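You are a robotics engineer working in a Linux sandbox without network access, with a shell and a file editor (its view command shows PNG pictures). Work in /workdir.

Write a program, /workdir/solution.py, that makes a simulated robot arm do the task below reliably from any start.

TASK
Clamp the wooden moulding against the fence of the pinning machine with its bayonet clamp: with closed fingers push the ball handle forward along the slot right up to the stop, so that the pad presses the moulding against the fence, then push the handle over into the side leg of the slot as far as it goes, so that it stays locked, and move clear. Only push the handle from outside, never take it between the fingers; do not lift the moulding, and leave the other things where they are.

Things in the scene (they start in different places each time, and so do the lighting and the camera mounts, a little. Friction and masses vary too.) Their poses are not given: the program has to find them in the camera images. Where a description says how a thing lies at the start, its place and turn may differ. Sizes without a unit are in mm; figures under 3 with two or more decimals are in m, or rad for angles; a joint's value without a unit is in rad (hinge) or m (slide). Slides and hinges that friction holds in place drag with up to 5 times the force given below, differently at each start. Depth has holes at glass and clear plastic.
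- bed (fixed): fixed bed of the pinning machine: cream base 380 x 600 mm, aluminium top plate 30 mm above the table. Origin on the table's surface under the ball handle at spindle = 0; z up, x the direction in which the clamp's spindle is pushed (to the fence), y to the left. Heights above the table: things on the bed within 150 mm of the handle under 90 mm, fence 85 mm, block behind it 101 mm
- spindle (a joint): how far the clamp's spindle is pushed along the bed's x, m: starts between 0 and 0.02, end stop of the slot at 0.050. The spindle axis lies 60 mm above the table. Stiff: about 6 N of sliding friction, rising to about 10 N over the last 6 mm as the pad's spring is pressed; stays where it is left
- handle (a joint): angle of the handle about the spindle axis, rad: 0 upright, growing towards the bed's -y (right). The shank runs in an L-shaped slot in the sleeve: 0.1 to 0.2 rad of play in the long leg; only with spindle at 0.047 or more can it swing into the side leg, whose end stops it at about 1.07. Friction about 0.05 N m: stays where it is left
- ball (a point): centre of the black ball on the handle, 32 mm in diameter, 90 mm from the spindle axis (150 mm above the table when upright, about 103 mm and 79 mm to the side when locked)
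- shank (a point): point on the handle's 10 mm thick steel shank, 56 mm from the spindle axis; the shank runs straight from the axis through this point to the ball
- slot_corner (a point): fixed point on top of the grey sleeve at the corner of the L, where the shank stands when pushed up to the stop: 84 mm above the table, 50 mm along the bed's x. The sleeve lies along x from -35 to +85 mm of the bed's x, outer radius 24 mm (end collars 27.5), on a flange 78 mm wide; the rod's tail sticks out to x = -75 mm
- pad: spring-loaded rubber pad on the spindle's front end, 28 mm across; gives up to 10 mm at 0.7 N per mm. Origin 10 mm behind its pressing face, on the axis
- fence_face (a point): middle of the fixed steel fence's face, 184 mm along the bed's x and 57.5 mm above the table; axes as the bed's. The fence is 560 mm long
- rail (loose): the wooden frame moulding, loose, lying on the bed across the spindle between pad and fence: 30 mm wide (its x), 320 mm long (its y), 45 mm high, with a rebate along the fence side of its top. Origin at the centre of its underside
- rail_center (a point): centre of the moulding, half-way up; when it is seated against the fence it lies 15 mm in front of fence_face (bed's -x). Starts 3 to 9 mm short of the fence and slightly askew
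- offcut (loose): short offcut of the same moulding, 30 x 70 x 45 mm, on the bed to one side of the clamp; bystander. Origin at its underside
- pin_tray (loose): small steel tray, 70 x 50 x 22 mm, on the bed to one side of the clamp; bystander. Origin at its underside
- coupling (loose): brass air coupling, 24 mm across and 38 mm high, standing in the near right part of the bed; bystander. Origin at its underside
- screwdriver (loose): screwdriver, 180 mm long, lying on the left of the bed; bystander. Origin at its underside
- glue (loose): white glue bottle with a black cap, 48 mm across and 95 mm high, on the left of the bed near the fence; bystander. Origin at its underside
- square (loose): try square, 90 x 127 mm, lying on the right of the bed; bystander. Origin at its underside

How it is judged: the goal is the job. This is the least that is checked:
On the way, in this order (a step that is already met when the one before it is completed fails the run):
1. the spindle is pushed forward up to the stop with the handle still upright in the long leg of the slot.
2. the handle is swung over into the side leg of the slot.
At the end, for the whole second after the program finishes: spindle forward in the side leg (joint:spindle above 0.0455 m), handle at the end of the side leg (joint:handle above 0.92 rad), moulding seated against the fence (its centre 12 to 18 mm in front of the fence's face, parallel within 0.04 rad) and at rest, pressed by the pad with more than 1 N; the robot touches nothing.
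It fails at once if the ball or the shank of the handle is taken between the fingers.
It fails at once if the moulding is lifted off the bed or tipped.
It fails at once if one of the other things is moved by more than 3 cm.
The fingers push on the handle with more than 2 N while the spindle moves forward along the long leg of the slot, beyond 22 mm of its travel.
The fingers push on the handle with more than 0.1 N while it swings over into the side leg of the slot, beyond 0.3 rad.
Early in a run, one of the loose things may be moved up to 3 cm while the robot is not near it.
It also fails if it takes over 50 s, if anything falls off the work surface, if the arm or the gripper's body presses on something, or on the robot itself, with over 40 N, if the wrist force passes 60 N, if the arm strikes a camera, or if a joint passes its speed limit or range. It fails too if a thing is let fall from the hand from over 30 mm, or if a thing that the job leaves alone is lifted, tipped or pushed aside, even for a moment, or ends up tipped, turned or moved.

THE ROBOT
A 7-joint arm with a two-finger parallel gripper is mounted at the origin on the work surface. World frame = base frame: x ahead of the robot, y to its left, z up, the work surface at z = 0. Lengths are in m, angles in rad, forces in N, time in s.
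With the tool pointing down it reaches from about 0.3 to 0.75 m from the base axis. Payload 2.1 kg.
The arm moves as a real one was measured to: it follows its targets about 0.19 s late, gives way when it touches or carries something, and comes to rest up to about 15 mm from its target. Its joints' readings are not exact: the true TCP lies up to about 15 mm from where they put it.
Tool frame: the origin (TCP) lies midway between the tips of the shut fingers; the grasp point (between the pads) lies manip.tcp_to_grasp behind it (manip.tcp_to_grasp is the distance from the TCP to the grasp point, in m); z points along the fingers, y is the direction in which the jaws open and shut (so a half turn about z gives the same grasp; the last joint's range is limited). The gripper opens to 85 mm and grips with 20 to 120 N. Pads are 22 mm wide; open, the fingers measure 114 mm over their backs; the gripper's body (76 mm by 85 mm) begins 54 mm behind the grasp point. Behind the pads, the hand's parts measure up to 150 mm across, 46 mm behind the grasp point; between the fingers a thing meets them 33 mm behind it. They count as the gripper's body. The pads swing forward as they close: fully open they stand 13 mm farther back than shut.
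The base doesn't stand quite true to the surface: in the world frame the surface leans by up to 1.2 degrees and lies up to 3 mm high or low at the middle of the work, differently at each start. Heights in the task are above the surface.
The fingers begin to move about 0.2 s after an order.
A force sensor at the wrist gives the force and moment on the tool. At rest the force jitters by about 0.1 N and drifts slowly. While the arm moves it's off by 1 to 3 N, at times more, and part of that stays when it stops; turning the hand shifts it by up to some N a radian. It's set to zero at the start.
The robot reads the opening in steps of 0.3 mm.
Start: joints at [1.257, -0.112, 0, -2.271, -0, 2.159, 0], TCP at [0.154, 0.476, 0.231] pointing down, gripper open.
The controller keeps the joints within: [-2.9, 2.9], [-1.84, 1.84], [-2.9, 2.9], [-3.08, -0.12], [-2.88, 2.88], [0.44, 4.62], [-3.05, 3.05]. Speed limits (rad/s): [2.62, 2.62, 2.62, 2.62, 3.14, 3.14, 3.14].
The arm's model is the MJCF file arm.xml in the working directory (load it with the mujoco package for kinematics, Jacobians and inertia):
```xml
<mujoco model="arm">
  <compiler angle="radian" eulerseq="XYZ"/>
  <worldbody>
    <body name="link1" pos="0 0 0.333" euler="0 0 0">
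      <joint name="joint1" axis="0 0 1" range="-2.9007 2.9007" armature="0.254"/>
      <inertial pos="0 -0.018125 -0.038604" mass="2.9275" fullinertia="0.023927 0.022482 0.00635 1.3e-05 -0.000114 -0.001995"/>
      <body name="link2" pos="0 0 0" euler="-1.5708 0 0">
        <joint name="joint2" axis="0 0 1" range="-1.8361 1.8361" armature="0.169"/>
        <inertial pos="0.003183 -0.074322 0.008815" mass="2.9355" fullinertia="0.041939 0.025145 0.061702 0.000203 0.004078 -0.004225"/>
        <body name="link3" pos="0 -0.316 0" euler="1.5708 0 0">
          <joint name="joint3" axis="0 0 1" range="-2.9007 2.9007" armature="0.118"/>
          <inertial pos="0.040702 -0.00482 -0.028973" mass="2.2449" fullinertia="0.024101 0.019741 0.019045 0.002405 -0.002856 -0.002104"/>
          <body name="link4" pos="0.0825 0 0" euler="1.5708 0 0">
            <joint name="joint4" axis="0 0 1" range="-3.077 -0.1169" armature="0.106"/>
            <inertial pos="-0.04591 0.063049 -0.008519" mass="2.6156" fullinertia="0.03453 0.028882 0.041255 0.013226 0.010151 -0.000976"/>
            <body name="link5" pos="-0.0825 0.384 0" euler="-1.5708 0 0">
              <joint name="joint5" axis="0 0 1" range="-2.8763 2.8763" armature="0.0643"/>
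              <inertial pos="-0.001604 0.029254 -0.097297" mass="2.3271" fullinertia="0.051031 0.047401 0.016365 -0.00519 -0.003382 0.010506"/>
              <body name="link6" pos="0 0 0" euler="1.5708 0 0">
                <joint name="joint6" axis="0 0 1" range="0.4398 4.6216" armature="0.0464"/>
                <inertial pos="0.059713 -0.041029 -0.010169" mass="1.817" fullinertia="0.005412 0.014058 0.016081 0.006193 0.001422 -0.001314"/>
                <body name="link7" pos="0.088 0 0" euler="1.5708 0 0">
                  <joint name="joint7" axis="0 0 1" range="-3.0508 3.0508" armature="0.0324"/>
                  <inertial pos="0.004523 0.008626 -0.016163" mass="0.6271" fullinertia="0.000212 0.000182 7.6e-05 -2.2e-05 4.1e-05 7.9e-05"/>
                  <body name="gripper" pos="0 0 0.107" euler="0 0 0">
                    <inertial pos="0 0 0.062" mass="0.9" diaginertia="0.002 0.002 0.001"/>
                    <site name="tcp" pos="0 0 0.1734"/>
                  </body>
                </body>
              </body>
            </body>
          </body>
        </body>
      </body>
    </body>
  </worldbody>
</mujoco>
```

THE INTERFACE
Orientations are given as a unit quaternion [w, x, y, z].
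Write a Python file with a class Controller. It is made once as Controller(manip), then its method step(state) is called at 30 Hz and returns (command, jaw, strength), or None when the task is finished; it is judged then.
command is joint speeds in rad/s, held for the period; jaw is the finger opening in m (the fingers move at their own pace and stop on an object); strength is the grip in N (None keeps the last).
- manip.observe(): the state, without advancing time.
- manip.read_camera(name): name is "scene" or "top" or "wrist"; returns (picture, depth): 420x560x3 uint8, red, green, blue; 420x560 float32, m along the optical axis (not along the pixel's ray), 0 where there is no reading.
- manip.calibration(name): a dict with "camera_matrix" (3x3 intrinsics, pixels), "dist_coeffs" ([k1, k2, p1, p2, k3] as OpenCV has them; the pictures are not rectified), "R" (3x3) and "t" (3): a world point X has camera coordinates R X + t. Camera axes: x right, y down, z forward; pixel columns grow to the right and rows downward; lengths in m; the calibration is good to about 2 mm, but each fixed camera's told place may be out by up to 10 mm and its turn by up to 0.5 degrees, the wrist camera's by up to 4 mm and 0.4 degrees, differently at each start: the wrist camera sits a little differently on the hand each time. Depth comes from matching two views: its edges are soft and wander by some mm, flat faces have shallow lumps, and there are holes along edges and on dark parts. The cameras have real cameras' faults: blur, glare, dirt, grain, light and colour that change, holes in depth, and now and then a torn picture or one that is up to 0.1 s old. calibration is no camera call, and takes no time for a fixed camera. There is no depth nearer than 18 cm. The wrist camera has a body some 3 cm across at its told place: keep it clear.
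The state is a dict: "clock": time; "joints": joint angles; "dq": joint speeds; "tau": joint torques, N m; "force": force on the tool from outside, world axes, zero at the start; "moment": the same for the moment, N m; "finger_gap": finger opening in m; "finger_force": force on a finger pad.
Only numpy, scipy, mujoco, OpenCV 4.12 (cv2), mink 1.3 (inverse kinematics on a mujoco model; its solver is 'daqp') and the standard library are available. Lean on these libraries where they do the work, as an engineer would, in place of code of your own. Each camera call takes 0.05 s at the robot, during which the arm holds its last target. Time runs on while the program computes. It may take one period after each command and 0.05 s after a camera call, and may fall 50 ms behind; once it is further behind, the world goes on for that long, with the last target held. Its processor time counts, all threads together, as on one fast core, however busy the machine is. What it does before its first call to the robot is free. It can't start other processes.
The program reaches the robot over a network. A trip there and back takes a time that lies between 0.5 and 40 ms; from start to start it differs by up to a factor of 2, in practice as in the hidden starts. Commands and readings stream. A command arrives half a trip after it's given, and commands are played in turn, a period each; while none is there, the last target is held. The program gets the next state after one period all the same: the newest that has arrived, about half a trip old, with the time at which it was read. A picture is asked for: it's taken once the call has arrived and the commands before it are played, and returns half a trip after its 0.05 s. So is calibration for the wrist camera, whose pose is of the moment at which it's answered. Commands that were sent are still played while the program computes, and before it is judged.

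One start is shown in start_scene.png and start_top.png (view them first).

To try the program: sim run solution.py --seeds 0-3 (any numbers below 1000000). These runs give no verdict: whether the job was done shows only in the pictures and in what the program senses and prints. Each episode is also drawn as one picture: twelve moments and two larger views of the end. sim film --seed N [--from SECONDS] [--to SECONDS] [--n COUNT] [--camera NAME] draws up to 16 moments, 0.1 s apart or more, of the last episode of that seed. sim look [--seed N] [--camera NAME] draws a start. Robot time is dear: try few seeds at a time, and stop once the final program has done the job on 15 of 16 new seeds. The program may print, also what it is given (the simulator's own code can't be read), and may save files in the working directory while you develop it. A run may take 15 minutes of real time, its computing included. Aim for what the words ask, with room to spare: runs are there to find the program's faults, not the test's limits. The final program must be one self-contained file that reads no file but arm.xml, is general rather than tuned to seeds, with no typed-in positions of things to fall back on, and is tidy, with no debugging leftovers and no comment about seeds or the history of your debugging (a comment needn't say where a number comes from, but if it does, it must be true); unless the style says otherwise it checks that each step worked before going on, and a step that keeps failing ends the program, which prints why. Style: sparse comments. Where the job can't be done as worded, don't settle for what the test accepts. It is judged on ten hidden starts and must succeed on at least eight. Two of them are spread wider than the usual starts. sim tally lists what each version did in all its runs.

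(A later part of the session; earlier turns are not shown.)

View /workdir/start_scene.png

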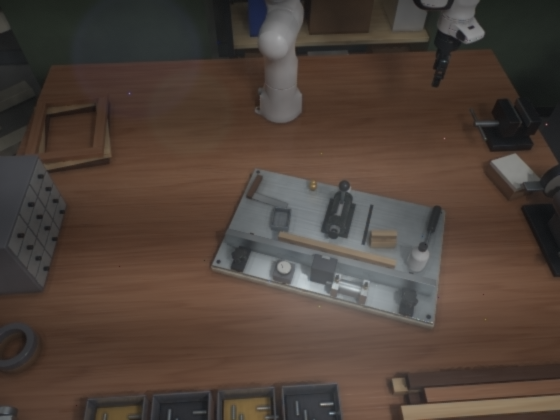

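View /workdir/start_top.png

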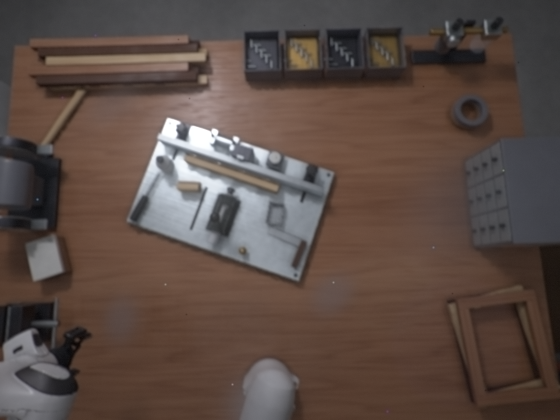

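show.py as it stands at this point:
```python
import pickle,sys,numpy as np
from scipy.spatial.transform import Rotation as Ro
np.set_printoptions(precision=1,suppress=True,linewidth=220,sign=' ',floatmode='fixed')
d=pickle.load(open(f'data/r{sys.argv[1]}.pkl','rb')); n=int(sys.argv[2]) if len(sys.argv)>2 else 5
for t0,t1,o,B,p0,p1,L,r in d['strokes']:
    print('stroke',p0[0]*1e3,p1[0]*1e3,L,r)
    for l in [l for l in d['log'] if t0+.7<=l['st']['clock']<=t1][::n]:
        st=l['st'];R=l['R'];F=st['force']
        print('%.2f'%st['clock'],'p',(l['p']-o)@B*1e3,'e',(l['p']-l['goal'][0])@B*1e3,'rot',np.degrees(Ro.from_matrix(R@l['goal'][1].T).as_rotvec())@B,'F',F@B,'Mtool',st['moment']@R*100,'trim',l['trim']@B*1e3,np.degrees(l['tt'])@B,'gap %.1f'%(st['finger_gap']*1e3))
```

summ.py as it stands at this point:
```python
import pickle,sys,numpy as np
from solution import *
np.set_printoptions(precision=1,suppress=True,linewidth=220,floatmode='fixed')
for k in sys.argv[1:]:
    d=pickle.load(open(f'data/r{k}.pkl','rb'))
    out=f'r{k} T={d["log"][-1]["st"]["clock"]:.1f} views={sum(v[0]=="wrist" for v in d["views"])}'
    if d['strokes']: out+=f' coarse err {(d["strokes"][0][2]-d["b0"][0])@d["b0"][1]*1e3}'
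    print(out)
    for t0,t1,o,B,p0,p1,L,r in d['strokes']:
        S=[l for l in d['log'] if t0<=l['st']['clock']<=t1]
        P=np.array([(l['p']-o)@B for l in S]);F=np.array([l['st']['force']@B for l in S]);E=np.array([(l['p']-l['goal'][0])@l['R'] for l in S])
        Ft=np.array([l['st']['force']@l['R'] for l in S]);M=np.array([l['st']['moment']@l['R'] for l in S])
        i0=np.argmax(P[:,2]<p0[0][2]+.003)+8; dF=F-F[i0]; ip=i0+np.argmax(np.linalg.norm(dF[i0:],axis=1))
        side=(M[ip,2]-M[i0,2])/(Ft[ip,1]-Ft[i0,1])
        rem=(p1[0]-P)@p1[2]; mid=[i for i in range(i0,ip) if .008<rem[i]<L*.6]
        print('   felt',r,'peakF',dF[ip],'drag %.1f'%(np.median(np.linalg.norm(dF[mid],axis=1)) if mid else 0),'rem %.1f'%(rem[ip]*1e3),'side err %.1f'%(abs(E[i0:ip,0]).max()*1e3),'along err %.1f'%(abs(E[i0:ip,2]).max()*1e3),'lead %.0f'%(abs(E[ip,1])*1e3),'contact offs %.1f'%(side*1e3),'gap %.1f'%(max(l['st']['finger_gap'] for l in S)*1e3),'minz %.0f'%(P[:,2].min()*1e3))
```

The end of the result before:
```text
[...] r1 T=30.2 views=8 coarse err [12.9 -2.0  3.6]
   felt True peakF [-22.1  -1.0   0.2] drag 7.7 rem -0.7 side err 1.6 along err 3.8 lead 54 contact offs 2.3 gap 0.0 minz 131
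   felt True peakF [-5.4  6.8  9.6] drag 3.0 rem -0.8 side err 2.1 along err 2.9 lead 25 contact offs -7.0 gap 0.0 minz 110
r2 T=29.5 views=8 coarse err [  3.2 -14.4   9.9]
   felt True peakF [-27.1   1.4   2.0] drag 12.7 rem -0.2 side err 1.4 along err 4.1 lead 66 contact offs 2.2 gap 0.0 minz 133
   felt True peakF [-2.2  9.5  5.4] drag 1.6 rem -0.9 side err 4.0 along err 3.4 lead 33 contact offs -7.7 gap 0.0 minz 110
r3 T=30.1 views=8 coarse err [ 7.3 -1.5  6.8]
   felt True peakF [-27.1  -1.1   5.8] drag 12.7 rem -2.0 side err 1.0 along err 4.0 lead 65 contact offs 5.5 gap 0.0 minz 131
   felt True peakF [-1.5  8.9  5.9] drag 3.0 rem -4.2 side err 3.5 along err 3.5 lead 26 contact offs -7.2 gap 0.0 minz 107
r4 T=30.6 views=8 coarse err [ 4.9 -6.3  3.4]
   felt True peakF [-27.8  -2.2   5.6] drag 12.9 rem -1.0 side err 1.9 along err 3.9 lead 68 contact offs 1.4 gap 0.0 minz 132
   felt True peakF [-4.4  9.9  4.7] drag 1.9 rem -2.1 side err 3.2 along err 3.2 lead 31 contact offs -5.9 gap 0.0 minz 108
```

```bash
cd /workdir; python - <<'E'
s=open('summ.py').read()
s=s.replace("side=(M[ip,2]-M[i0,2])/(Ft[ip,1]-Ft[i0,1])","j=min(ip+24,len(S)-1); side=(M[ip,2]-M[j,2]+.0135*(Ft[ip,0]-Ft[j,0]))/(Ft[ip,1]-Ft[j,1])")
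open('summ.py','w').write(s)
E
python summ.py 0 1 2 3 4 | grep -o "contact offs [-0-9.]*"; python show.py 2 4 | cut -c1-150 | awk 'NR>10'
```

```text
contact offs 0.5
contact offs -4.8
contact offs 2.5
contact offs -5.3
contact offs 2.1
contact offs -4.9
contact offs 5.4
contact offs -4.3
contact offs 2.1
contact offs -2.9
7.34 p [-35.2  -0.8 158.4] e [-4.5 -0.1  7.7] rot [ 0.2 -0.2 -0.0] F [ 0.5  1.1  0.3] Mtool [ 2.2 -5.2  1.6] trim [ 2.7  2.1 -1.1] [-0.3 -0.9  0.3] ga
7.47 p [-34.3  -0.6 145.9] e [-3.5 -0.0  3.9] rot [ 0.1 -0.0  0.0] F [ 1.5  0.9  0.7] Mtool [-0.9 -5.1  2.0] trim [ 4.2  2.2 -1.6] [-0.4 -0.9  0.3] ga
7.61 p [-33.4  -0.6 136.9] e [-2.6  0.0 -2.0] rot [ 0.1  0.2 -0.0] F [ 1.3  1.1 -1.0] Mtool [-2.0 -6.4  1.0] trim [ 5.1  2.1  0.3] [-0.4 -1.0  0.3] ga
7.74 p [-33.1  -0.5 134.4] e [-2.3  0.1 -4.4] rot [ 0.1  0.2  0.0] F [ 1.2  0.6  0.3] Mtool [ 2.0 -6.4  2.1] trim [ 6.1  2.1  3.1] [-0.5 -1.1  0.3] ga
7.88 p [-31.1  -0.3 136.1] e [-0.3  0.2 -2.8] rot [ 0.1 -0.0 -0.0] F [ 1.5  0.9 -0.2] Mtool [-2.6 -5.3  2.3] trim [ 5.9  1.9  4.1] [-0.6 -1.1  0.3] ga
8.01 p [-28.9  -0.1 137.8] e [ 1.9  0.4 -1.0] rot [ 0.2 -0.3  0.0] F [ 1.4  0.9  0.4] Mtool [-0.2 -5.2  1.5] trim [ 4.5  1.7  4.1] [-0.6 -0.9  0.3] ga
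8.14 p [-28.5  -0.1 138.2] e [ 2.3  0.4 -0.7] rot [ 0.1 -0.3  0.0] F [ 1.4  0.9  0.2] Mtool [ 0.5 -5.2  2.0] trim [ 3.2  1.5  4.3] [-0.7 -0.7  0.2] ga
8.28 p [-28.5  -0.2 138.2] e [ 2.4  0.4 -0.6] rot [ 0.1 -0.3  0.1] F [ 1.0  1.0  0.0] Mtool [ 0.8 -5.0  1.3] trim [ 2.1  1.3  4.6] [-0.7 -0.5  0.2] ga
8.41 p [-28.5  -0.3 138.2] e [ 2.3  0.3 -0.6] rot [ 0.1 -0.3  0.1] F [ 1.3  1.0  0.2] Mtool [-0.2 -4.8  2.0] trim [ 1.0  1.2  4.9] [-0.8 -0.4  0.1] ga
8.54 p [-28.5  -0.3 138.2] e [ 2.4  0.3 -0.6] rot [ 0.1 -0.3  0.1] F [ 1.2  1.0  0.2] Mtool [-0.2 -3.8  1.3] trim [-0.1  1.0  5.2] [-0.8 -0.2  0.1] ga
8.68 p [-28.5  -0.3 138.2] e [ 2.4  0.3 -0.7] rot [ 0.1 -0.3  0.1] F [ 1.2  0.9  0.3] Mtool [ 2.3 -4.6  1.3] trim [-1.2  0.9  5.5] [-0.8 -0.1  0.0] ga
8.81 p [-28.4  -0.3 138.2] e [ 2.4  0.3 -0.6] rot [ 0.1 -0.3  0.1] F [ 1.4  1.1  0.2] Mtool [ 0.8 -4.8  1.2] trim [-2.3  0.8  5.8] [-0.9  0.1 -0.0] ga
8.94 p [-28.5  -0.3 138.2] e [ 2.3  0.3 -0.6] rot [ 0.1 -0.3  0.1] F [ 0.9  0.9  0.3] Mtool [-0.1 -5.1  1.3] trim [-2.2  0.7  6.1] [-0.9  0.3 -0.0] ga
9.07 p [-29.1  -0.3 138.0] e [ 1.8  0.2 -0.8] rot [ 0.0 -0.2  0.0] F [ 1.0  0.7  0.1] Mtool [ 0.3 -3.9  0.8] trim [-2.2  0.6  6.5] [-0.9  0.3 -0.0] ga
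9.21 p [-29.3  -0.4 138.0] e [ 0.1  0.2 -0.8] rot [ 0.0 -0.2  0.0] F [ 1.0  0.7  0.2] Mtool [ 0.1 -4.5  1.1] trim [-2.2  0.5  7.0] [-0.9  0.4 -0.1] ga
9.34 p [-28.4  -0.3 139.3] e [-2.0  0.3  0.4] rot [ 0.0 -0.2  0.0] F [ 0.8  0.9  0.0] Mtool [ 0.4 -5.2  1.1] trim [-2.2  0.4  6.5] [-0.9  0.5 -0.1] ga
9.47 p [-26.8  -0.2 141.4] e [-3.3  0.4  2.5] rot [ 0.0 -0.2  0.0] F [ 1.2  0.7 -0.0] Mtool [ 0.3 -5.5  3.6] trim [-2.2  0.1  4.9] [-0.9  0.6 -0.1] ga
9.61 p [-25.1  -0.0 142.8] e [-4.6  0.6  4.0] rot [ 0.0 -0.3  0.0] F [ 1.1  1.2  0.4] Mtool [ 0.4 -5.6  2.7] trim [-2.2 -0.2  2.6] [-0.9  0.7 -0.1] ga
9.74 p [-23.0   0.1 142.2] e [-5.3  0.7  3.4] rot [ 0.0 -0.2  0.0] F [ 1.3  0.8  0.9] Mtool [ 1.0 -5.1  1.5] trim [-2.2 -0.5  1.1] [-1.0  0.8 -0.1] ga
9.88 p [-20.4   0.4 140.0] e [-5.8  1.0  1.1] rot [ 0.0 -0.1  0.0] F [ 1.1  1.0  0.1] Mtool [ 0.7 -5.2  0.2] trim [-2.2 -1.1  1.1] [-1.0  0.8 -0.1] ga
10.01 p [-17.5   0.7 138.1] e [-5.7  1.2 -0.8] rot [-0.0  0.0  0.0] F [ 1.3  0.9 -0.2] Mtool [-0.7 -5.3  0.7] trim [-2.2 -1.7  1.9] [-1.0  0.8 -0.2] g
10.14 p [-15.3   0.8 137.6] e [-6.5  1.4 -1.2] rot [-0.0  0.2  0.0] F [-1.0  0.0  2.3] Mtool [ 61.5 -14.5   1.2] trim [-2.2 -2.4  2.6] [-0.9  0.7 -0.2
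10.28 p [-15.3   0.8 137.8] e [-9.4  1.4 -1.1] rot [-0.1  0.5  0.0] F [-1.9  0.2  0.9] Mtool [ 84.3 -14.2   2.0] trim [-2.2 -3.1  3.0] [-0.9  0.3 -0.2
10.41 p [-15.2   0.8 137.9] e [-12.2   1.3  -1.0] rot [-0.1  0.7  0.0] F [-2.9  0.9  1.0] Mtool [112.3  -5.2  -0.1] trim [-2.2 -3.7  3.4] [-0.9 -0.0 -
10.54 p [-15.1   0.7 137.9] e [-15.0   1.3  -0.9] rot [-0.1  0.7  0.0] F [-4.1  1.1  0.8] Mtool [ 140.3    4.2    0.9] trim [-2.2 -4.3  3.8] [-0.8 -0.
10.68 p [-14.9   0.7 138.0] e [-17.8   1.3  -0.9] rot [-0.1  0.7  0.0] F [-5.2  1.5  1.0] Mtool [ 172.4   12.9    0.2] trim [-2.2 -4.9  4.2] [-0.8 -0.
10.81 p [-14.8   0.7 138.0] e [-20.6   1.3  -0.9] rot [-0.1  0.7  0.0] F [-6.6  1.8  1.2] Mtool [205.2  21.1  -0.2] trim [-2.2 -5.4  4.7] [-0.8 -0.9 -
10.94 p [-14.7   0.6 138.0] e [-23.4   1.2  -0.9] rot [-0.1  0.7  0.0] F [-7.6  2.1  1.8] Mtool [238.0  29.8  -1.2] trim [-2.2 -6.0  5.1] [-0.7 -1.3 -
11.07 p [-14.5   0.6 138.0] e [-26.3   1.2  -0.8] rot [-0.1  0.7  0.0] F [-8.8  2.3  1.8] Mtool [270.5  36.6  -1.7] trim [-2.2 -6.6  5.4] [-0.7 -1.6 -
11.21 p [-14.4   0.6 138.0] e [-29.1   1.2  -0.8] rot [-0.1  0.7  0.0] F [-10.2   2.6   2.2] Mtool [304.1  44.4  -1.6] trim [-2.2 -7.1  5.8] [-0.7 -1.
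11.34 p [-14.1   0.5 138.1] e [-31.7   1.1  -0.8] rot [-0.1  0.7  0.0] F [-10.7   2.8   1.6] Mtool [317.2  44.5  -2.6] trim [-2.2 -7.6  6.2] [-0.6 -2.
11.47 p [-13.2   0.1 138.1] e [-33.7   0.7  -0.8] rot [-0.1  0.7 -0.1] F [-10.8   2.3   1.3] Mtool [318.3  45.1  -1.1] trim [-2.2 -7.8  6.6] [-0.6 -2.
11.61 p [-11.5  -0.4 138.0] e [-34.9   0.2  -0.8] rot [-0.1  0.6 -0.1] F [-11.2   2.9   1.0] Mtool [320.7  44.9  -2.7] trim [-2.2 -7.8  7.0] [-0.6 -2.
11.74 p [ -9.4  -0.7 138.0] e [-35.8  -0.1  -0.8] rot [-0.1  0.5 -0.2] F [-10.7   2.5   0.8] Mtool [320.2  44.8  -3.4] trim [-2.2 -7.7  7.3] [-0.5 -3.
11.88 p [ -7.2  -0.7 138.0] e [-36.5  -0.1  -0.9] rot [-0.1  0.4 -0.2] F [-11.3   2.6   0.7] Mtool [320.9  41.9  -2.8] trim [-2.2 -7.7  7.8] [-0.5 -3.
12.01 p [ -4.7  -0.6 138.0] e [-37.0  -0.1  -0.9] rot [-0.0  0.3 -0.2] F [-10.8   1.9   0.4] Mtool [321.9  39.7  -2.9] trim [-2.2 -7.6  8.2] [-0.5 -3.
12.14 p [ -2.2  -0.6 138.0] e [-37.4  -0.0  -0.9] rot [-0.0  0.3 -0.2] F [-11.0   2.8  -0.0] Mtool [324.3  39.4  -2.6] trim [-2.2 -7.6  8.6] [-0.5 -3.
12.28 p [  0.6  -0.6 137.9] e [-37.6  -0.1  -1.0] rot [-0.0  0.2 -0.3] F [-11.1   2.6  -0.0] Mtool [323.8  37.4  -3.2] trim [-2.2 -7.6  9.1] [-0.5 -3.
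12.41 p [  3.5  -0.6 137.8] e [-37.6  -0.0  -1.0] rot [-0.0  0.0 -0.3] F [-11.5   2.4   0.2] Mtool [325.5  34.4  -2.2] trim [-2.2 -7.6  9.6] [-0.5 -3.
12.54 p [  6.7  -0.6 137.8] e [-37.3  -0.0  -1.0] rot [-0.0 -0.1 -0.3] F [-11.4   2.6  -0.1] Mtool [327.0  34.0  -2.5] trim [-2.2 -7.6 10.1] [-0.5 -3.
12.68 p [  9.9  -0.7 137.8] e [-37.0  -0.1  -1.1] rot [-0.0 -0.2 -0.2] F [-11.1   2.7   0.1] Mtool [330.6  32.2  -2.4] trim [-2.2 -7.6 10.6] [-0.5 -3.
12.81 p [ 13.0  -0.7 137.7] e [-36.9  -0.1  -1.1] rot [ 0.0 -0.3 -0.1] F [-11.5   2.7  -0.9] Mtool [332.0  33.3  -2.4] trim [-2.2 -7.5 11.1] [-0.5 -3.
12.94 p [ 15.7  -0.7 137.7] e [-37.1  -0.1  -1.1] rot [-0.0 -0.1 -0.0] F [-11.4   2.4  -0.5] Mtool [345.4  33.4  -1.5] trim [-2.2 -7.5 11.7] [-0.5 -3.
13.07 p [ 17.4  -0.7 137.8] e [-38.3  -0.1  -1.0] rot [-0.0  0.2 -0.0] F [-12.8   2.7  -0.4] Mtool [374.9  32.4  -1.8] trim [-2.2 -7.4 12.1] [-0.4 -3.
13.21 p [ 18.6  -0.8 137.9] e [-40.1  -0.2  -1.0] rot [-0.1  0.4  0.0] F [-13.9   2.3   0.2] Mtool [395.2  32.1  -2.6] trim [-2.2 -7.3 12.6] [-0.4 -3.
13.34 p [ 19.8  -0.7 137.9] e [-41.8  -0.2  -1.0] rot [-0.1  0.5  0.0] F [-14.2   2.4  -0.3] Mtool [415.9  31.1  -2.4] trim [-2.2 -7.2 13.0] [-0.4 -3.
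13.47 p [ 20.5  -0.8 137.9] e [-44.0  -0.2  -0.9] rot [-0.1  0.5  0.0] F [-16.1   2.3   0.1] Mtool [456.8  31.4  -2.9] trim [-2.2 -7.1 13.5] [-0.3 -4.
13.61 p [ 20.5  -0.8 137.9] e [-46.9  -0.2  -0.9] rot [-0.1  0.7  0.0] F [-16.9   2.2   0.3] Mtool [487.2  31.5  -3.7] trim [-2.2 -7.0 13.9] [-0.3 -4.
13.74 p [ 20.6  -0.8 138.0] e [-49.8  -0.2  -0.9] rot [-0.1  0.7  0.0] F [-18.3   2.1   0.8] Mtool [524.2  30.4  -2.6] trim [-2.2 -6.9 14.3] [-0.3 -4.
13.88 p [ 20.8  -0.8 138.1] e [-52.6  -0.2  -0.8] rot [-0.1  0.7  0.0] F [-19.6   2.1   1.0] Mtool [556.1  29.3  -4.2] trim [-2.2 -6.8 14.6] [-0.2 -5.
14.01 p [ 20.8  -0.8 138.0] e [-55.4  -0.2  -0.8] rot [-0.1  0.7  0.0] F [-20.9   2.3   1.0] Mtool [589.3  30.2  -4.0] trim [-2.2 -6.7 15.0] [-0.2 -5.
14.14 p [ 20.9  -0.8 138.1] e [-58.3  -0.2  -0.8] rot [-0.1  0.7  0.0] F [-22.5   2.3   1.5] Mtool [624.1  28.5  -4.4] trim [-2.2 -6.6 15.4] [-0.1 -5.
14.28 p [ 21.0  -0.8 138.1] e [-61.1  -0.2  -0.8] rot [-0.1  0.7  0.0] F [-23.6   2.4   1.7] Mtool [658.7  27.0  -4.2] trim [-2.2 -6.5 15.7] [-0.1 -6.
14.41 p [ 21.1  -0.8 138.1] e [-63.9  -0.2  -0.7] rot [-0.1  0.7  0.0] F [-25.0   2.4   1.9] Mtool [692.5  27.0  -4.8] trim [-2.2 -6.4 16.1] [-0.0 -6.
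14.54 p [ 21.1  -0.8 138.1] e [-66.9  -0.2  -0.8] rot [-0.1  0.8  0.0] F [-24.6   2.5   2.7] Mtool [686.7  30.1  -3.9] trim [-1.5 -4.4 11.1] [-0.0 -4.
14.68 p [ 20.4  -0.8 137.7] e [-55.8  -0.2  -1.0] rot [-0.1  0.9  0.0] F [-18.4   2.8   5.2] Mtool [523.2  42.3  -3.2] trim [-0.9 -2.6  6.6] [-0.0 -2.
14.81 p [ 19.3  -0.9 137.5] e [-31.8  -0.2  -1.0] rot [-0.1  0.9  0.0] F [-6.5  2.5  1.8] Mtool [204.6  39.2  -1.9] trim [-0.4 -1.2  3.1] [-0.0 -1.2  
14.94 p [ 18.7  -0.9 137.3] e [-11.1  -0.1  -1.0] rot [-0.1  0.8  0.0] F [-0.6  2.5  1.3] Mtool [40.6 26.3 -0.0] trim [-0.1 -0.3  0.8] [-0.0 -0.3  0.0
15.07 p [ 16.1  -1.1 135.7] e [ 1.7 -0.3 -2.5] rot [-0.1  0.7  0.0] F [ 1.9  0.5  0.3] Mtool [-4.8 -6.9  2.8] trim [ 0.0  0.0  0.0] [ 0.0  0.0  0.0] g
15.21 p [ 10.4  -1.6 133.0] e [ 4.2 -0.8 -5.1] rot [-0.1  1.1  0.0] F [ 0.8  0.9 -0.9] Mtool [ 0.4 -4.3  2.3] trim [ 0.0  0.0  0.0] [ 0.0  0.0  0.0] g
15.34 p [  8.4  -1.7 134.0] e [ 3.3 -0.9 -6.2] rot [-0.1  1.1  0.0] F [ 1.2  0.4 -1.5] Mtool [ 1.8 -7.3  1.9] trim [ 0.0  0.0  0.0] [ 0.0  0.0  0.0] g
15.47 p [ 10.9  -1.5 143.8] e [  5.7  -0.7 -12.3] rot [-0.0  0.3  0.0] F [ 1.3  0.4 -0.5] Mtool [-4.9 -5.8  1.2] trim [ 0.0  0.0  0.0] [ 0.0  0.0  0.0
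15.61 p [ 10.7  -1.6 163.9] e [  5.4  -0.7 -16.4] rot [-0.0 -0.0  0.0] F [ 1.0  0.9 -1.2] Mtool [-0.7 -6.2  1.9] trim [ 0.0  0.0  0.0] [ 0.0  0.0  0.0
stroke [  49.0   26.5  138.5] [ 49.0 -48.5 111.0] 0.09359901214840625 True
18.48 p [  62.1   20.5  227.1] e [ 2.4 -6.9  4.3] rot [-0.7  0.7  0.6] F [-2.0  0.7  0.6] Mtool [ 4.1  4.6 -0.0] trim [ 0.0  0.0  0.0] [ 0.0  0.0  0.0
18.62 p [  54.8   31.1  204.1] e [ 1.5 -5.4  1.2] rot [-0.8  0.9  0.7] F [-1.5  1.1 -0.6] Mtool [ 7.6  1.7  1.3] trim [ 0.0  0.0  0.0] [ 0.0  0.0  0.0
18.75 p [  49.4   37.1  189.9] e [-0.2 -4.5 -1.6] rot [-0.9  1.0  0.8] F [-1.9  0.6 -0.2] Mtool [ 6.9  0.5 -0.7] trim [ 0.6  1.7  1.7] [ 0.4 -0.5 -0.4
18.88 p [  48.9   39.2  185.9] e [-0.3 -3.1 -3.3] rot [-0.7  0.7  0.6] F [-1.7 -0.1  0.3] Mtool [-0.2  2.4  1.0] trim [ 0.7  3.1  3.6] [ 0.7 -0.8 -0.6
19.02 p [  50.3   40.5  183.8] e [ 1.2 -1.8  0.8] rot [-0.3  0.2  0.3] F [-1.7  0.4  0.4] Mtool [ 3.5  4.7  0.6] trim [-0.2  3.6  3.7] [ 0.8 -0.8 -0.7
19.15 p [  49.2   40.9  178.1] e [ 0.1 -1.4  5.8] rot [-0.1 -0.1  0.1] F [-2.1 -0.3 -0.2] Mtool [-1.3  2.7  0.7] trim [-0.1  4.1  1.5] [ 0.8 -0.7 -0.7
19.28 p [  47.2   40.9  167.1] e [-1.8 -1.5  7.5] rot [-0.0 -0.1  0.1] F [-1.1  0.2 -0.2] Mtool [ 1.1 -1.0 -0.3] trim [ 1.2  4.8 -1.0] [ 0.8 -0.6 -0.7
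19.42 p [  46.7   41.0  152.7] e [-2.4 -1.5  4.7] rot [-0.0  0.0  0.0] F [-1.8  0.4 -0.0] Mtool [ 1.5 -0.3 -0.2] trim [ 2.5  5.5 -1.5] [ 0.8 -0.7 -0.7
19.55 p [  47.5   41.3  140.5] e [-1.5 -1.2 -0.0] rot [-0.0  0.2 -0.0] F [-1.5  0.3 -0.7] Mtool [ 0.3  3.6  0.3] trim [ 3.0  6.1 -0.1] [ 0.8 -0.8 -0.7
19.68 p [  48.2   41.8  135.2] e [-0.8 -0.7 -3.5] rot [-0.0  0.2  0.0] F [-2.4  0.5 -0.5] Mtool [ 0.6  2.4  0.0] trim [ 3.2  6.3  2.1] [ 0.8 -0.9 -0.7
19.82 p [  48.8   42.3  135.4] e [-0.2 -0.2 -3.4] rot [-0.0  0.1  0.0] F [-1.8  0.3 -0.0] Mtool [ 0.8  1.7  0.6] trim [ 3.1  6.3  3.7] [ 0.8 -0.9 -0.7
19.95 p [  49.3   42.6  135.8] e [ 0.3  0.1 -3.0] rot [-0.0  0.0 -0.0] F [-1.9  0.3  0.0] Mtool [ 0.8  2.3  1.4] trim [ 2.9  6.2  5.0] [ 0.8 -0.9 -0.7
20.08 p [  50.0   42.7  136.5] e [ 1.0  0.2 -2.3] rot [ 0.0 -0.1 -0.0] F [-2.1  0.4 -0.0] Mtool [ 1.2  1.5  0.6] trim [ 2.2  6.1  5.9] [ 0.8 -0.8 -0.7
20.22 p [  50.4   42.8  137.1] e [ 1.5  0.3 -1.6] rot [ 0.0 -0.2 -0.0] F [-1.9  0.7 -0.0] Mtool [ 0.7  0.5 -0.6] trim [ 1.5  5.9  6.5] [ 0.8 -0.7 -0.7
20.35 p [  50.6   42.8  137.8] e [ 1.7  0.3 -1.0] rot [ 0.0 -0.2  0.0] F [-1.7  0.3 -0.4] Mtool [ 0.9 -0.0  1.2] trim [ 0.6  5.7  6.8] [ 0.8 -0.6 -0.7
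20.48 p [  50.8   42.8  138.4] e [ 1.8  0.3 -0.4] rot [ 0.0 -0.3 -0.0] F [-1.7  0.3 -0.5] Mtool [ 0.5  1.0  1.1] trim [-0.3  5.6  6.8] [ 0.8 -0.5 -0.7
20.62 p [  50.9   42.9  138.7] e [ 2.0  0.4 -0.1] rot [ 0.0 -0.3 -0.0] F [-1.9  0.1 -0.1] Mtool [ 1.5  1.0  1.2] trim [-1.2  5.4  6.8] [ 0.7 -0.3 -0.7
20.75 p [  50.9   42.9  138.7] e [ 1.9  0.4 -0.1] rot [ 0.0 -0.3 -0.0] F [-1.7 -0.0 -0.2] Mtool [ 1.2  0.5  0.6] trim [-2.1  5.3  6.8] [ 0.7 -0.2 -0.7
20.88 p [  50.9   42.9  138.7] e [ 1.9  0.4 -0.0] rot [ 0.0 -0.3 -0.0] F [-1.7  0.1 -0.1] Mtool [ 1.2 -0.4  0.4] trim [-3.0  5.1  6.8] [ 0.7 -0.0 -0.7
21.02 p [  50.9   42.9  138.7] e [ 1.9  0.4 -0.1] rot [ 0.0 -0.3 -0.0] F [-1.9 -0.1 -0.1] Mtool [ 0.4  0.3  0.1] trim [-3.9  5.2  6.8] [ 0.7  0.1 -0.7
21.15 p [  50.9   42.8  138.7] e [ 2.0  0.3 -0.0] rot [ 0.0 -0.3 -0.0] F [-1.8  0.0 -0.3] Mtool [ 0.7  0.5  0.9] trim [-4.9  5.2  6.9] [ 0.7  0.2 -0.7
21.28 p [  50.9   42.8  138.7] e [ 1.9  2.8 -0.1] rot [ 0.0 -0.3 -0.0] F [-1.6 -0.1 -0.0] Mtool [ 1.0  1.6  1.0] trim [-5.7  5.2  6.9] [ 0.6  0.4 -0.7
21.42 p [  51.0   42.4  138.7] e [ 2.0  5.8  0.0] rot [ 0.0 -0.3 -0.0] F [-1.6  0.3  0.3] Mtool [ 2.5  0.7  0.5] trim [-6.7  5.2  6.9] [ 0.6  0.5 -0.7
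21.55 p [  51.1   40.4  138.6] e [ 2.1  7.0  0.0] rot [ 0.0 -0.3 -0.2] F [-1.5  0.9  0.3] Mtool [ 1.4  1.8  1.0] trim [-7.7  5.2  7.0] [ 0.6  0.6 -0.5
21.68 p [  50.7   37.0  138.5] e [ 1.8  7.0 -0.1] rot [ 0.0 -0.2 -0.6] F [-1.4  0.4  0.5] Mtool [ 1.1  2.8  0.5] trim [-8.5  5.2  7.1] [ 0.6  0.7 -0.2
21.82 p [  50.1   33.6  138.4] e [ 1.1  7.0 -0.0] rot [ 0.1 -0.1 -0.7] F [-1.2  0.9  0.5] Mtool [ 0.6  2.3  0.1] trim [-8.8  5.2  7.4] [ 0.6  0.7  0.2
21.95 p [  49.3   30.7  138.8] e [ 0.4  7.1 -0.1] rot [-0.3  0.0 -0.5] F [-1.7  0.6 -0.5] Mtool [ 1.4  1.3  0.2] trim [-8.8  5.1  7.6] [ 0.6  0.6  0.4
22.08 p [  49.1   28.5  139.4] e [ 0.1  8.0  0.1] rot [-0.4  0.1 -0.3] F [-0.5  2.3 -1.0] Mtool [ 44.1  24.7   0.6] trim [-8.8  5.1  7.8] [ 0.6  0.6  
22.22 p [  49.0   26.9  139.9] e [ 0.1  9.5  0.3] rot [-0.3  0.2 -0.1] F [-1.0  2.4 -0.2] Mtool [ 44.0  12.8   0.9] trim [-8.8  5.1  8.1] [ 0.6  0.5  
22.35 p [  49.0   24.1  140.5] e [ 0.0  9.8  0.7] rot [-0.3  0.1 -0.0] F [-1.5  2.1  0.0] Mtool [ 40.0  12.0   0.1] trim [-8.8  5.0  8.3] [ 0.6  0.4  
22.48 p [  49.0   20.7  140.9] e [-0.0  9.5  1.2] rot [-0.3  0.1 -0.0] F [-1.2  1.9 -0.1] Mtool [37.1 10.9 -0.2] trim [-8.8  5.0  8.4] [ 0.6  0.4  0.5
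22.62 p [  49.0   17.3  141.2] e [ 0.0  9.1  1.6] rot [-0.4  0.0 -0.0] F [-1.5  2.2  0.3] Mtool [35.3  0.4 -0.5] trim [-8.8  5.0  8.3] [ 0.6  0.4  0.5
22.75 p [  48.9   14.0  141.4] e [-0.1  8.8  2.0] rot [-0.4 -0.1 -0.0] F [-1.2  1.8  0.1] Mtool [ 31.7   4.2   0.6] trim [-8.8  5.1  8.2] [ 0.6  0.4  
22.88 p [  48.8   10.7  141.6] e [-0.2  8.6  2.4] rot [-0.4 -0.1 -0.0] F [-0.7  2.6 -0.3] Mtool [27.0 19.5 -0.7] trim [-8.7  5.1  7.9] [ 0.7  0.5  0.5
23.02 p [  48.7    7.4  141.6] e [-0.3  8.4  2.9] rot [-0.4 -0.1 -0.0] F [-0.2  2.6 -1.0] Mtool [23.3 33.3 -1.8] trim [-8.5  5.2  7.5] [ 0.7  0.6  0.5
23.15 p [  48.2    4.3  141.7] e [-0.8  8.2  3.5] rot [-0.4 -0.1 -0.0] F [-0.7  2.0 -1.0] Mtool [19.5 31.7 -1.1] trim [-8.0  5.4  6.8] [ 0.8  0.6  0.5
23.28 p [  47.3    1.4  142.0] e [-1.7  8.2  4.5] rot [-0.4 -0.1 -0.0] F [-0.7  2.6 -0.4] Mtool [16.6 31.2 -0.7] trim [-7.1  5.8  5.8] [ 0.8  0.7  0.5
23.42 p [ 46.6  -1.5 142.1] e [-2.3  8.3  5.4] rot [-0.4 -0.1 -0.0] F [-0.1  2.2 -0.4] Mtool [12.7 35.4 -1.8] trim [-5.8  6.2  4.5] [ 0.8  0.7  0.5] g
23.55 p [ 46.6  -4.4 141.5] e [-2.4  8.2  5.6] rot [-0.4 -0.2 -0.1] F [-0.2  1.7  1.2] Mtool [10.5 35.1 -2.1] trim [-4.6  6.6  3.3] [ 0.9  0.8  0.6] g
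23.68 p [ 46.0  -7.5 140.6] e [-2.9  8.0  5.7] rot [-0.5 -0.2 -0.1] F [-0.3  1.7  0.9] Mtool [ 7.9 31.0 -1.1] trim [-3.2  7.0  2.2] [ 1.0  0.9  0.6] g
23.82 p [ 45.2 -10.2 138.9] e [-3.8  8.1  5.1] rot [-0.5 -0.0 -0.1] F [-1.3  0.5  1.8] Mtool [ 2.8 14.0 -0.4] trim [-1.2  7.3  1.6] [ 1.0  0.9  0.7] g
23.95 p [ 45.0 -12.7 137.0] e [-4.0  8.3  4.4] rot [-0.4  0.2  0.0] F [-1.4  1.8  1.5] Mtool [-0.5 -5.2 -0.6] trim [ 0.7  7.4  1.5] [ 1.1  0.7  0.7] g
24.08 p [ 45.4 -15.3 134.7] e [-3.5  8.4  3.4] rot [-0.4  0.4  0.0] F [-2.5  0.9  1.0] Mtool [ -5.2 -17.2   1.2] trim [ 2.3  7.2  1.9] [ 1.1  0.5  0.6
24.22 p [ 46.2 -17.8 132.6] e [-2.8  8.4  2.7] rot [-0.4  0.4  0.1] F [-2.6  1.5  1.3] Mtool [ -9.1 -23.2   1.2] trim [ 3.4  6.8  2.6] [ 1.1  0.3  0.6
24.35 p [ 46.9 -20.5 130.9] e [-2.1  8.3  2.5] rot [-0.4  0.4  0.1] F [-3.1  0.3  1.1] Mtool [-13.0 -29.7   0.9] trim [ 4.3  6.4  3.4] [ 1.1  0.1  0.5
24.48 p [ 47.2 -23.1 129.5] e [-1.8  8.1  2.7] rot [-0.3  0.3  0.1] F [-2.3  1.1  0.3] Mtool [-13.9 -34.2   1.4] trim [ 5.0  6.1  4.0] [ 1.1  0.0  0.5
24.62 p [ 47.3 -25.7 128.1] e [-1.6  8.0  3.0] rot [-0.3  0.3  0.1] F [-3.1  1.3 -0.1] Mtool [-16.3 -36.8   0.4] trim [ 5.8  5.8  4.6] [ 1.1 -0.1  0.5
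24.75 p [ 47.6 -28.2 126.7] e [-1.3  7.8  3.3] rot [-0.3  0.2  0.1] F [-2.4  1.5 -0.7] Mtool [-20.0 -37.2   1.8] trim [ 6.3  5.5  5.0] [ 1.2 -0.2  0.4
24.88 p [ 48.1 -30.7 125.2] e [-0.9  7.6  3.7] rot [-0.3  0.2  0.1] F [-3.0  0.9  0.2] Mtool [-23.1 -37.7   0.5] trim [ 6.7  5.2  5.4] [ 1.2 -0.3  0.4
25.02 p [ 48.4 -33.1 123.6] e [-0.6  7.4  4.0] rot [-0.4  0.1  0.1] F [-2.9  0.7  0.1] Mtool [-24.4 -38.6   2.4] trim [ 6.9  5.0  5.7] [ 1.2 -0.3  0.4
25.15 p [ 48.6 -35.4 122.0] e [-0.4  7.2  4.3] rot [-0.4  0.1  0.1] F [-2.7  1.1  0.3] Mtool [-29.3 -38.2   1.8] trim [ 7.0  4.9  5.9] [ 1.2 -0.4  0.3
25.28 p [ 48.8 -37.7 120.2] e [-0.2  6.9  4.6] rot [-0.4  0.1  0.0] F [-2.5  1.0  0.2] Mtool [-32.8 -36.4   2.4] trim [ 7.0  4.8  6.1] [ 1.2 -0.4  0.3
25.42 p [ 48.9 -39.9 118.4] e [-0.0  6.6  4.9] rot [-0.4  0.1  0.0] F [-3.4  1.2  0.4] Mtool [-33.6 -36.6   1.5] trim [ 7.0  4.8  6.1] [ 1.2 -0.4  0.3
25.55 p [ 49.0 -42.3 116.2] e [ 0.0  6.0  4.9] rot [-0.5  0.0  0.0] F [-3.0  0.5 -1.1] Mtool [-34.4 -39.8   2.3] trim [ 7.0  4.9  6.0] [ 1.4 -0.5  0.3
25.68 p [ 48.9 -45.0 113.2] e [-0.1  5.8  4.0] rot [-0.2  0.1  0.0] F [-2.8  0.7 -0.3] Mtool [-37.5 -41.2   2.3] trim [ 7.0  4.7  6.1] [ 1.5 -0.5  0.3
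25.82 p [ 48.9 -46.6 111.5] e [-0.1  6.9  4.3] rot [ 0.1  0.1  0.1] F [-3.6  2.2  1.1] Mtool [  6.6 -51.6   3.4] trim [ 7.1  4.5  6.5] [ 1.4 -0.6  0.2
25.95 p [ 48.9 -46.8 111.5] e [-0.1  9.4  6.3] rot [ 0.4  0.1  0.2] F [-3.3  3.2  1.4] Mtool [ 21.6 -55.7   3.0] trim [ 7.1  4.3  6.7] [ 1.1 -0.6  0.1
26.08 p [ 48.9 -47.0 111.2] e [-0.1 11.8  8.0] rot [ 0.4  0.1  0.2] F [-3.4  3.6  1.5] Mtool [ 47.7 -51.0   4.4] trim [ 7.2  4.1  7.0] [ 0.9 -0.7  0.0
26.22 p [ 48.9 -47.4 110.9] e [-0.1 14.1  9.7] rot [ 0.4  0.1  0.2] F [-3.4  4.7  1.9] Mtool [ 76.8 -51.9   4.6] trim [ 7.2  3.9  7.2] [ 0.7 -0.7 -0.1
26.35 p [ 48.8 -47.7 110.7] e [-0.1 16.5 11.4] rot [ 0.4  0.1  0.2] F [-3.5  5.5  2.7] Mtool [110.3 -55.1   5.6] trim [ 7.3  3.7  7.5] [ 0.5 -0.8 -0.1
26.48 p [ 48.9 -48.0 110.4] e [-0.1 18.8 13.2] rot [ 0.4  0.1  0.2] F [-3.6  6.6  3.2] Mtool [140.3 -57.7   6.9] trim [ 7.3  3.5  7.8] [ 0.3 -0.8 -0.2
26.62 p [ 48.9 -48.3 110.2] e [-0.1 21.2 14.9] rot [ 0.5  0.1  0.1] F [-3.6  7.6  3.6] Mtool [170.6 -58.1   8.1] trim [ 7.4  3.3  8.1] [ 0.1 -0.8 -0.3
26.75 p [ 48.9 -48.5 110.0] e [-0.1 23.7 16.7] rot [ 0.5  0.1  0.2] F [-4.0  8.5  4.3] Mtool [202.8 -58.9   7.4] trim [ 7.4  3.1  8.4] [-0.1 -0.9 -0.4
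26.88 p [ 48.9 -48.8 109.8] e [-0.1 26.1 18.5] rot [ 0.5  0.1  0.1] F [-4.0  9.4  5.0] Mtool [232.0 -62.8   9.7] trim [ 6.3  2.5  7.2] [-0.2 -0.8 -0.3
27.02 p [ 48.9 -48.5 109.8] e [-0.1 29.0 20.5] rot [ 0.5  0.1  0.2] F [-4.2  6.9  4.9] Mtool [168.1 -72.0   7.3] trim [ 4.1  1.6  4.7] [-0.1 -0.5 -0.2
27.15 p [ 48.9 -48.2 109.9] e [-0.0 16.5 11.3] rot [ 0.6  0.1  0.2] F [-5.0  3.1  3.9] Mtool [ 83.3 -87.4   7.5] trim [ 2.2  0.9  2.5] [-0.1 -0.3 -0.1
27.28 p [ 49.2 -47.2 110.6] e [ 0.3  5.9  3.6] rot [ 0.6  0.0  0.3] F [-3.9  0.6  0.9] Mtool [-17.0 -54.2   3.2] trim [ 0.8  0.3  0.9] [-0.0 -0.1 -0.0
27.42 p [ 49.4 -44.7 111.2] e [ 0.5 -0.9 -2.4] rot [ 0.5 -0.0  0.5] F [-1.6 -0.3 -1.3] Mtool [-81.2  -2.6  -0.5] trim [ 0.1  0.0  0.1] [-0.0 -0.0 -0.0
27.55 p [ 49.6 -41.0 111.9] e [ 0.7 -3.0 -6.0] rot [ 0.5  0.0  0.7] F [-1.6 -0.6 -1.4] Mtool [-79.6  -1.3   0.0] trim [ 0.0  0.0  0.0] [ 0.0  0.0  0.0
27.68 p [ 50.1 -37.9 113.4] e [ 1.2 -1.9 -6.0] rot [ 0.5  0.0  0.8] F [-1.8 -0.3 -1.1] Mtool [-78.5  -1.7   1.7] trim [ 0.0  0.0  0.0] [ 0.0  0.0  0.0
27.82 p [ 52.0 -37.5 118.7] e [ 3.1 -1.5 -9.3] rot [ 0.4 -0.2  0.5] F [-2.2 -0.0 -2.0] Mtool [-82.5  -5.1   0.3] trim [ 0.0  0.0  0.0] [ 0.0  0.0  0.0
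27.95 p [ 54.9 -37.1 134.8] e [  5.9  -1.0 -15.8] rot [ 0.3 -0.6  0.1] F [-2.1 -1.0 -2.7] Mtool [-85.3  -3.8  -0.6] trim [ 0.0  0.0  0.0] [ 0.0  0.0  
28.08 p [ 56.4 -35.2 162.3] e [  7.3   1.1 -16.2] rot [ 0.3 -0.9  0.0] F [-0.8 -0.3 -1.4] Mtool [-78.3  -3.1  -0.5] trim [ 0.0  0.0  0.0] [ 0.0  0.0
```

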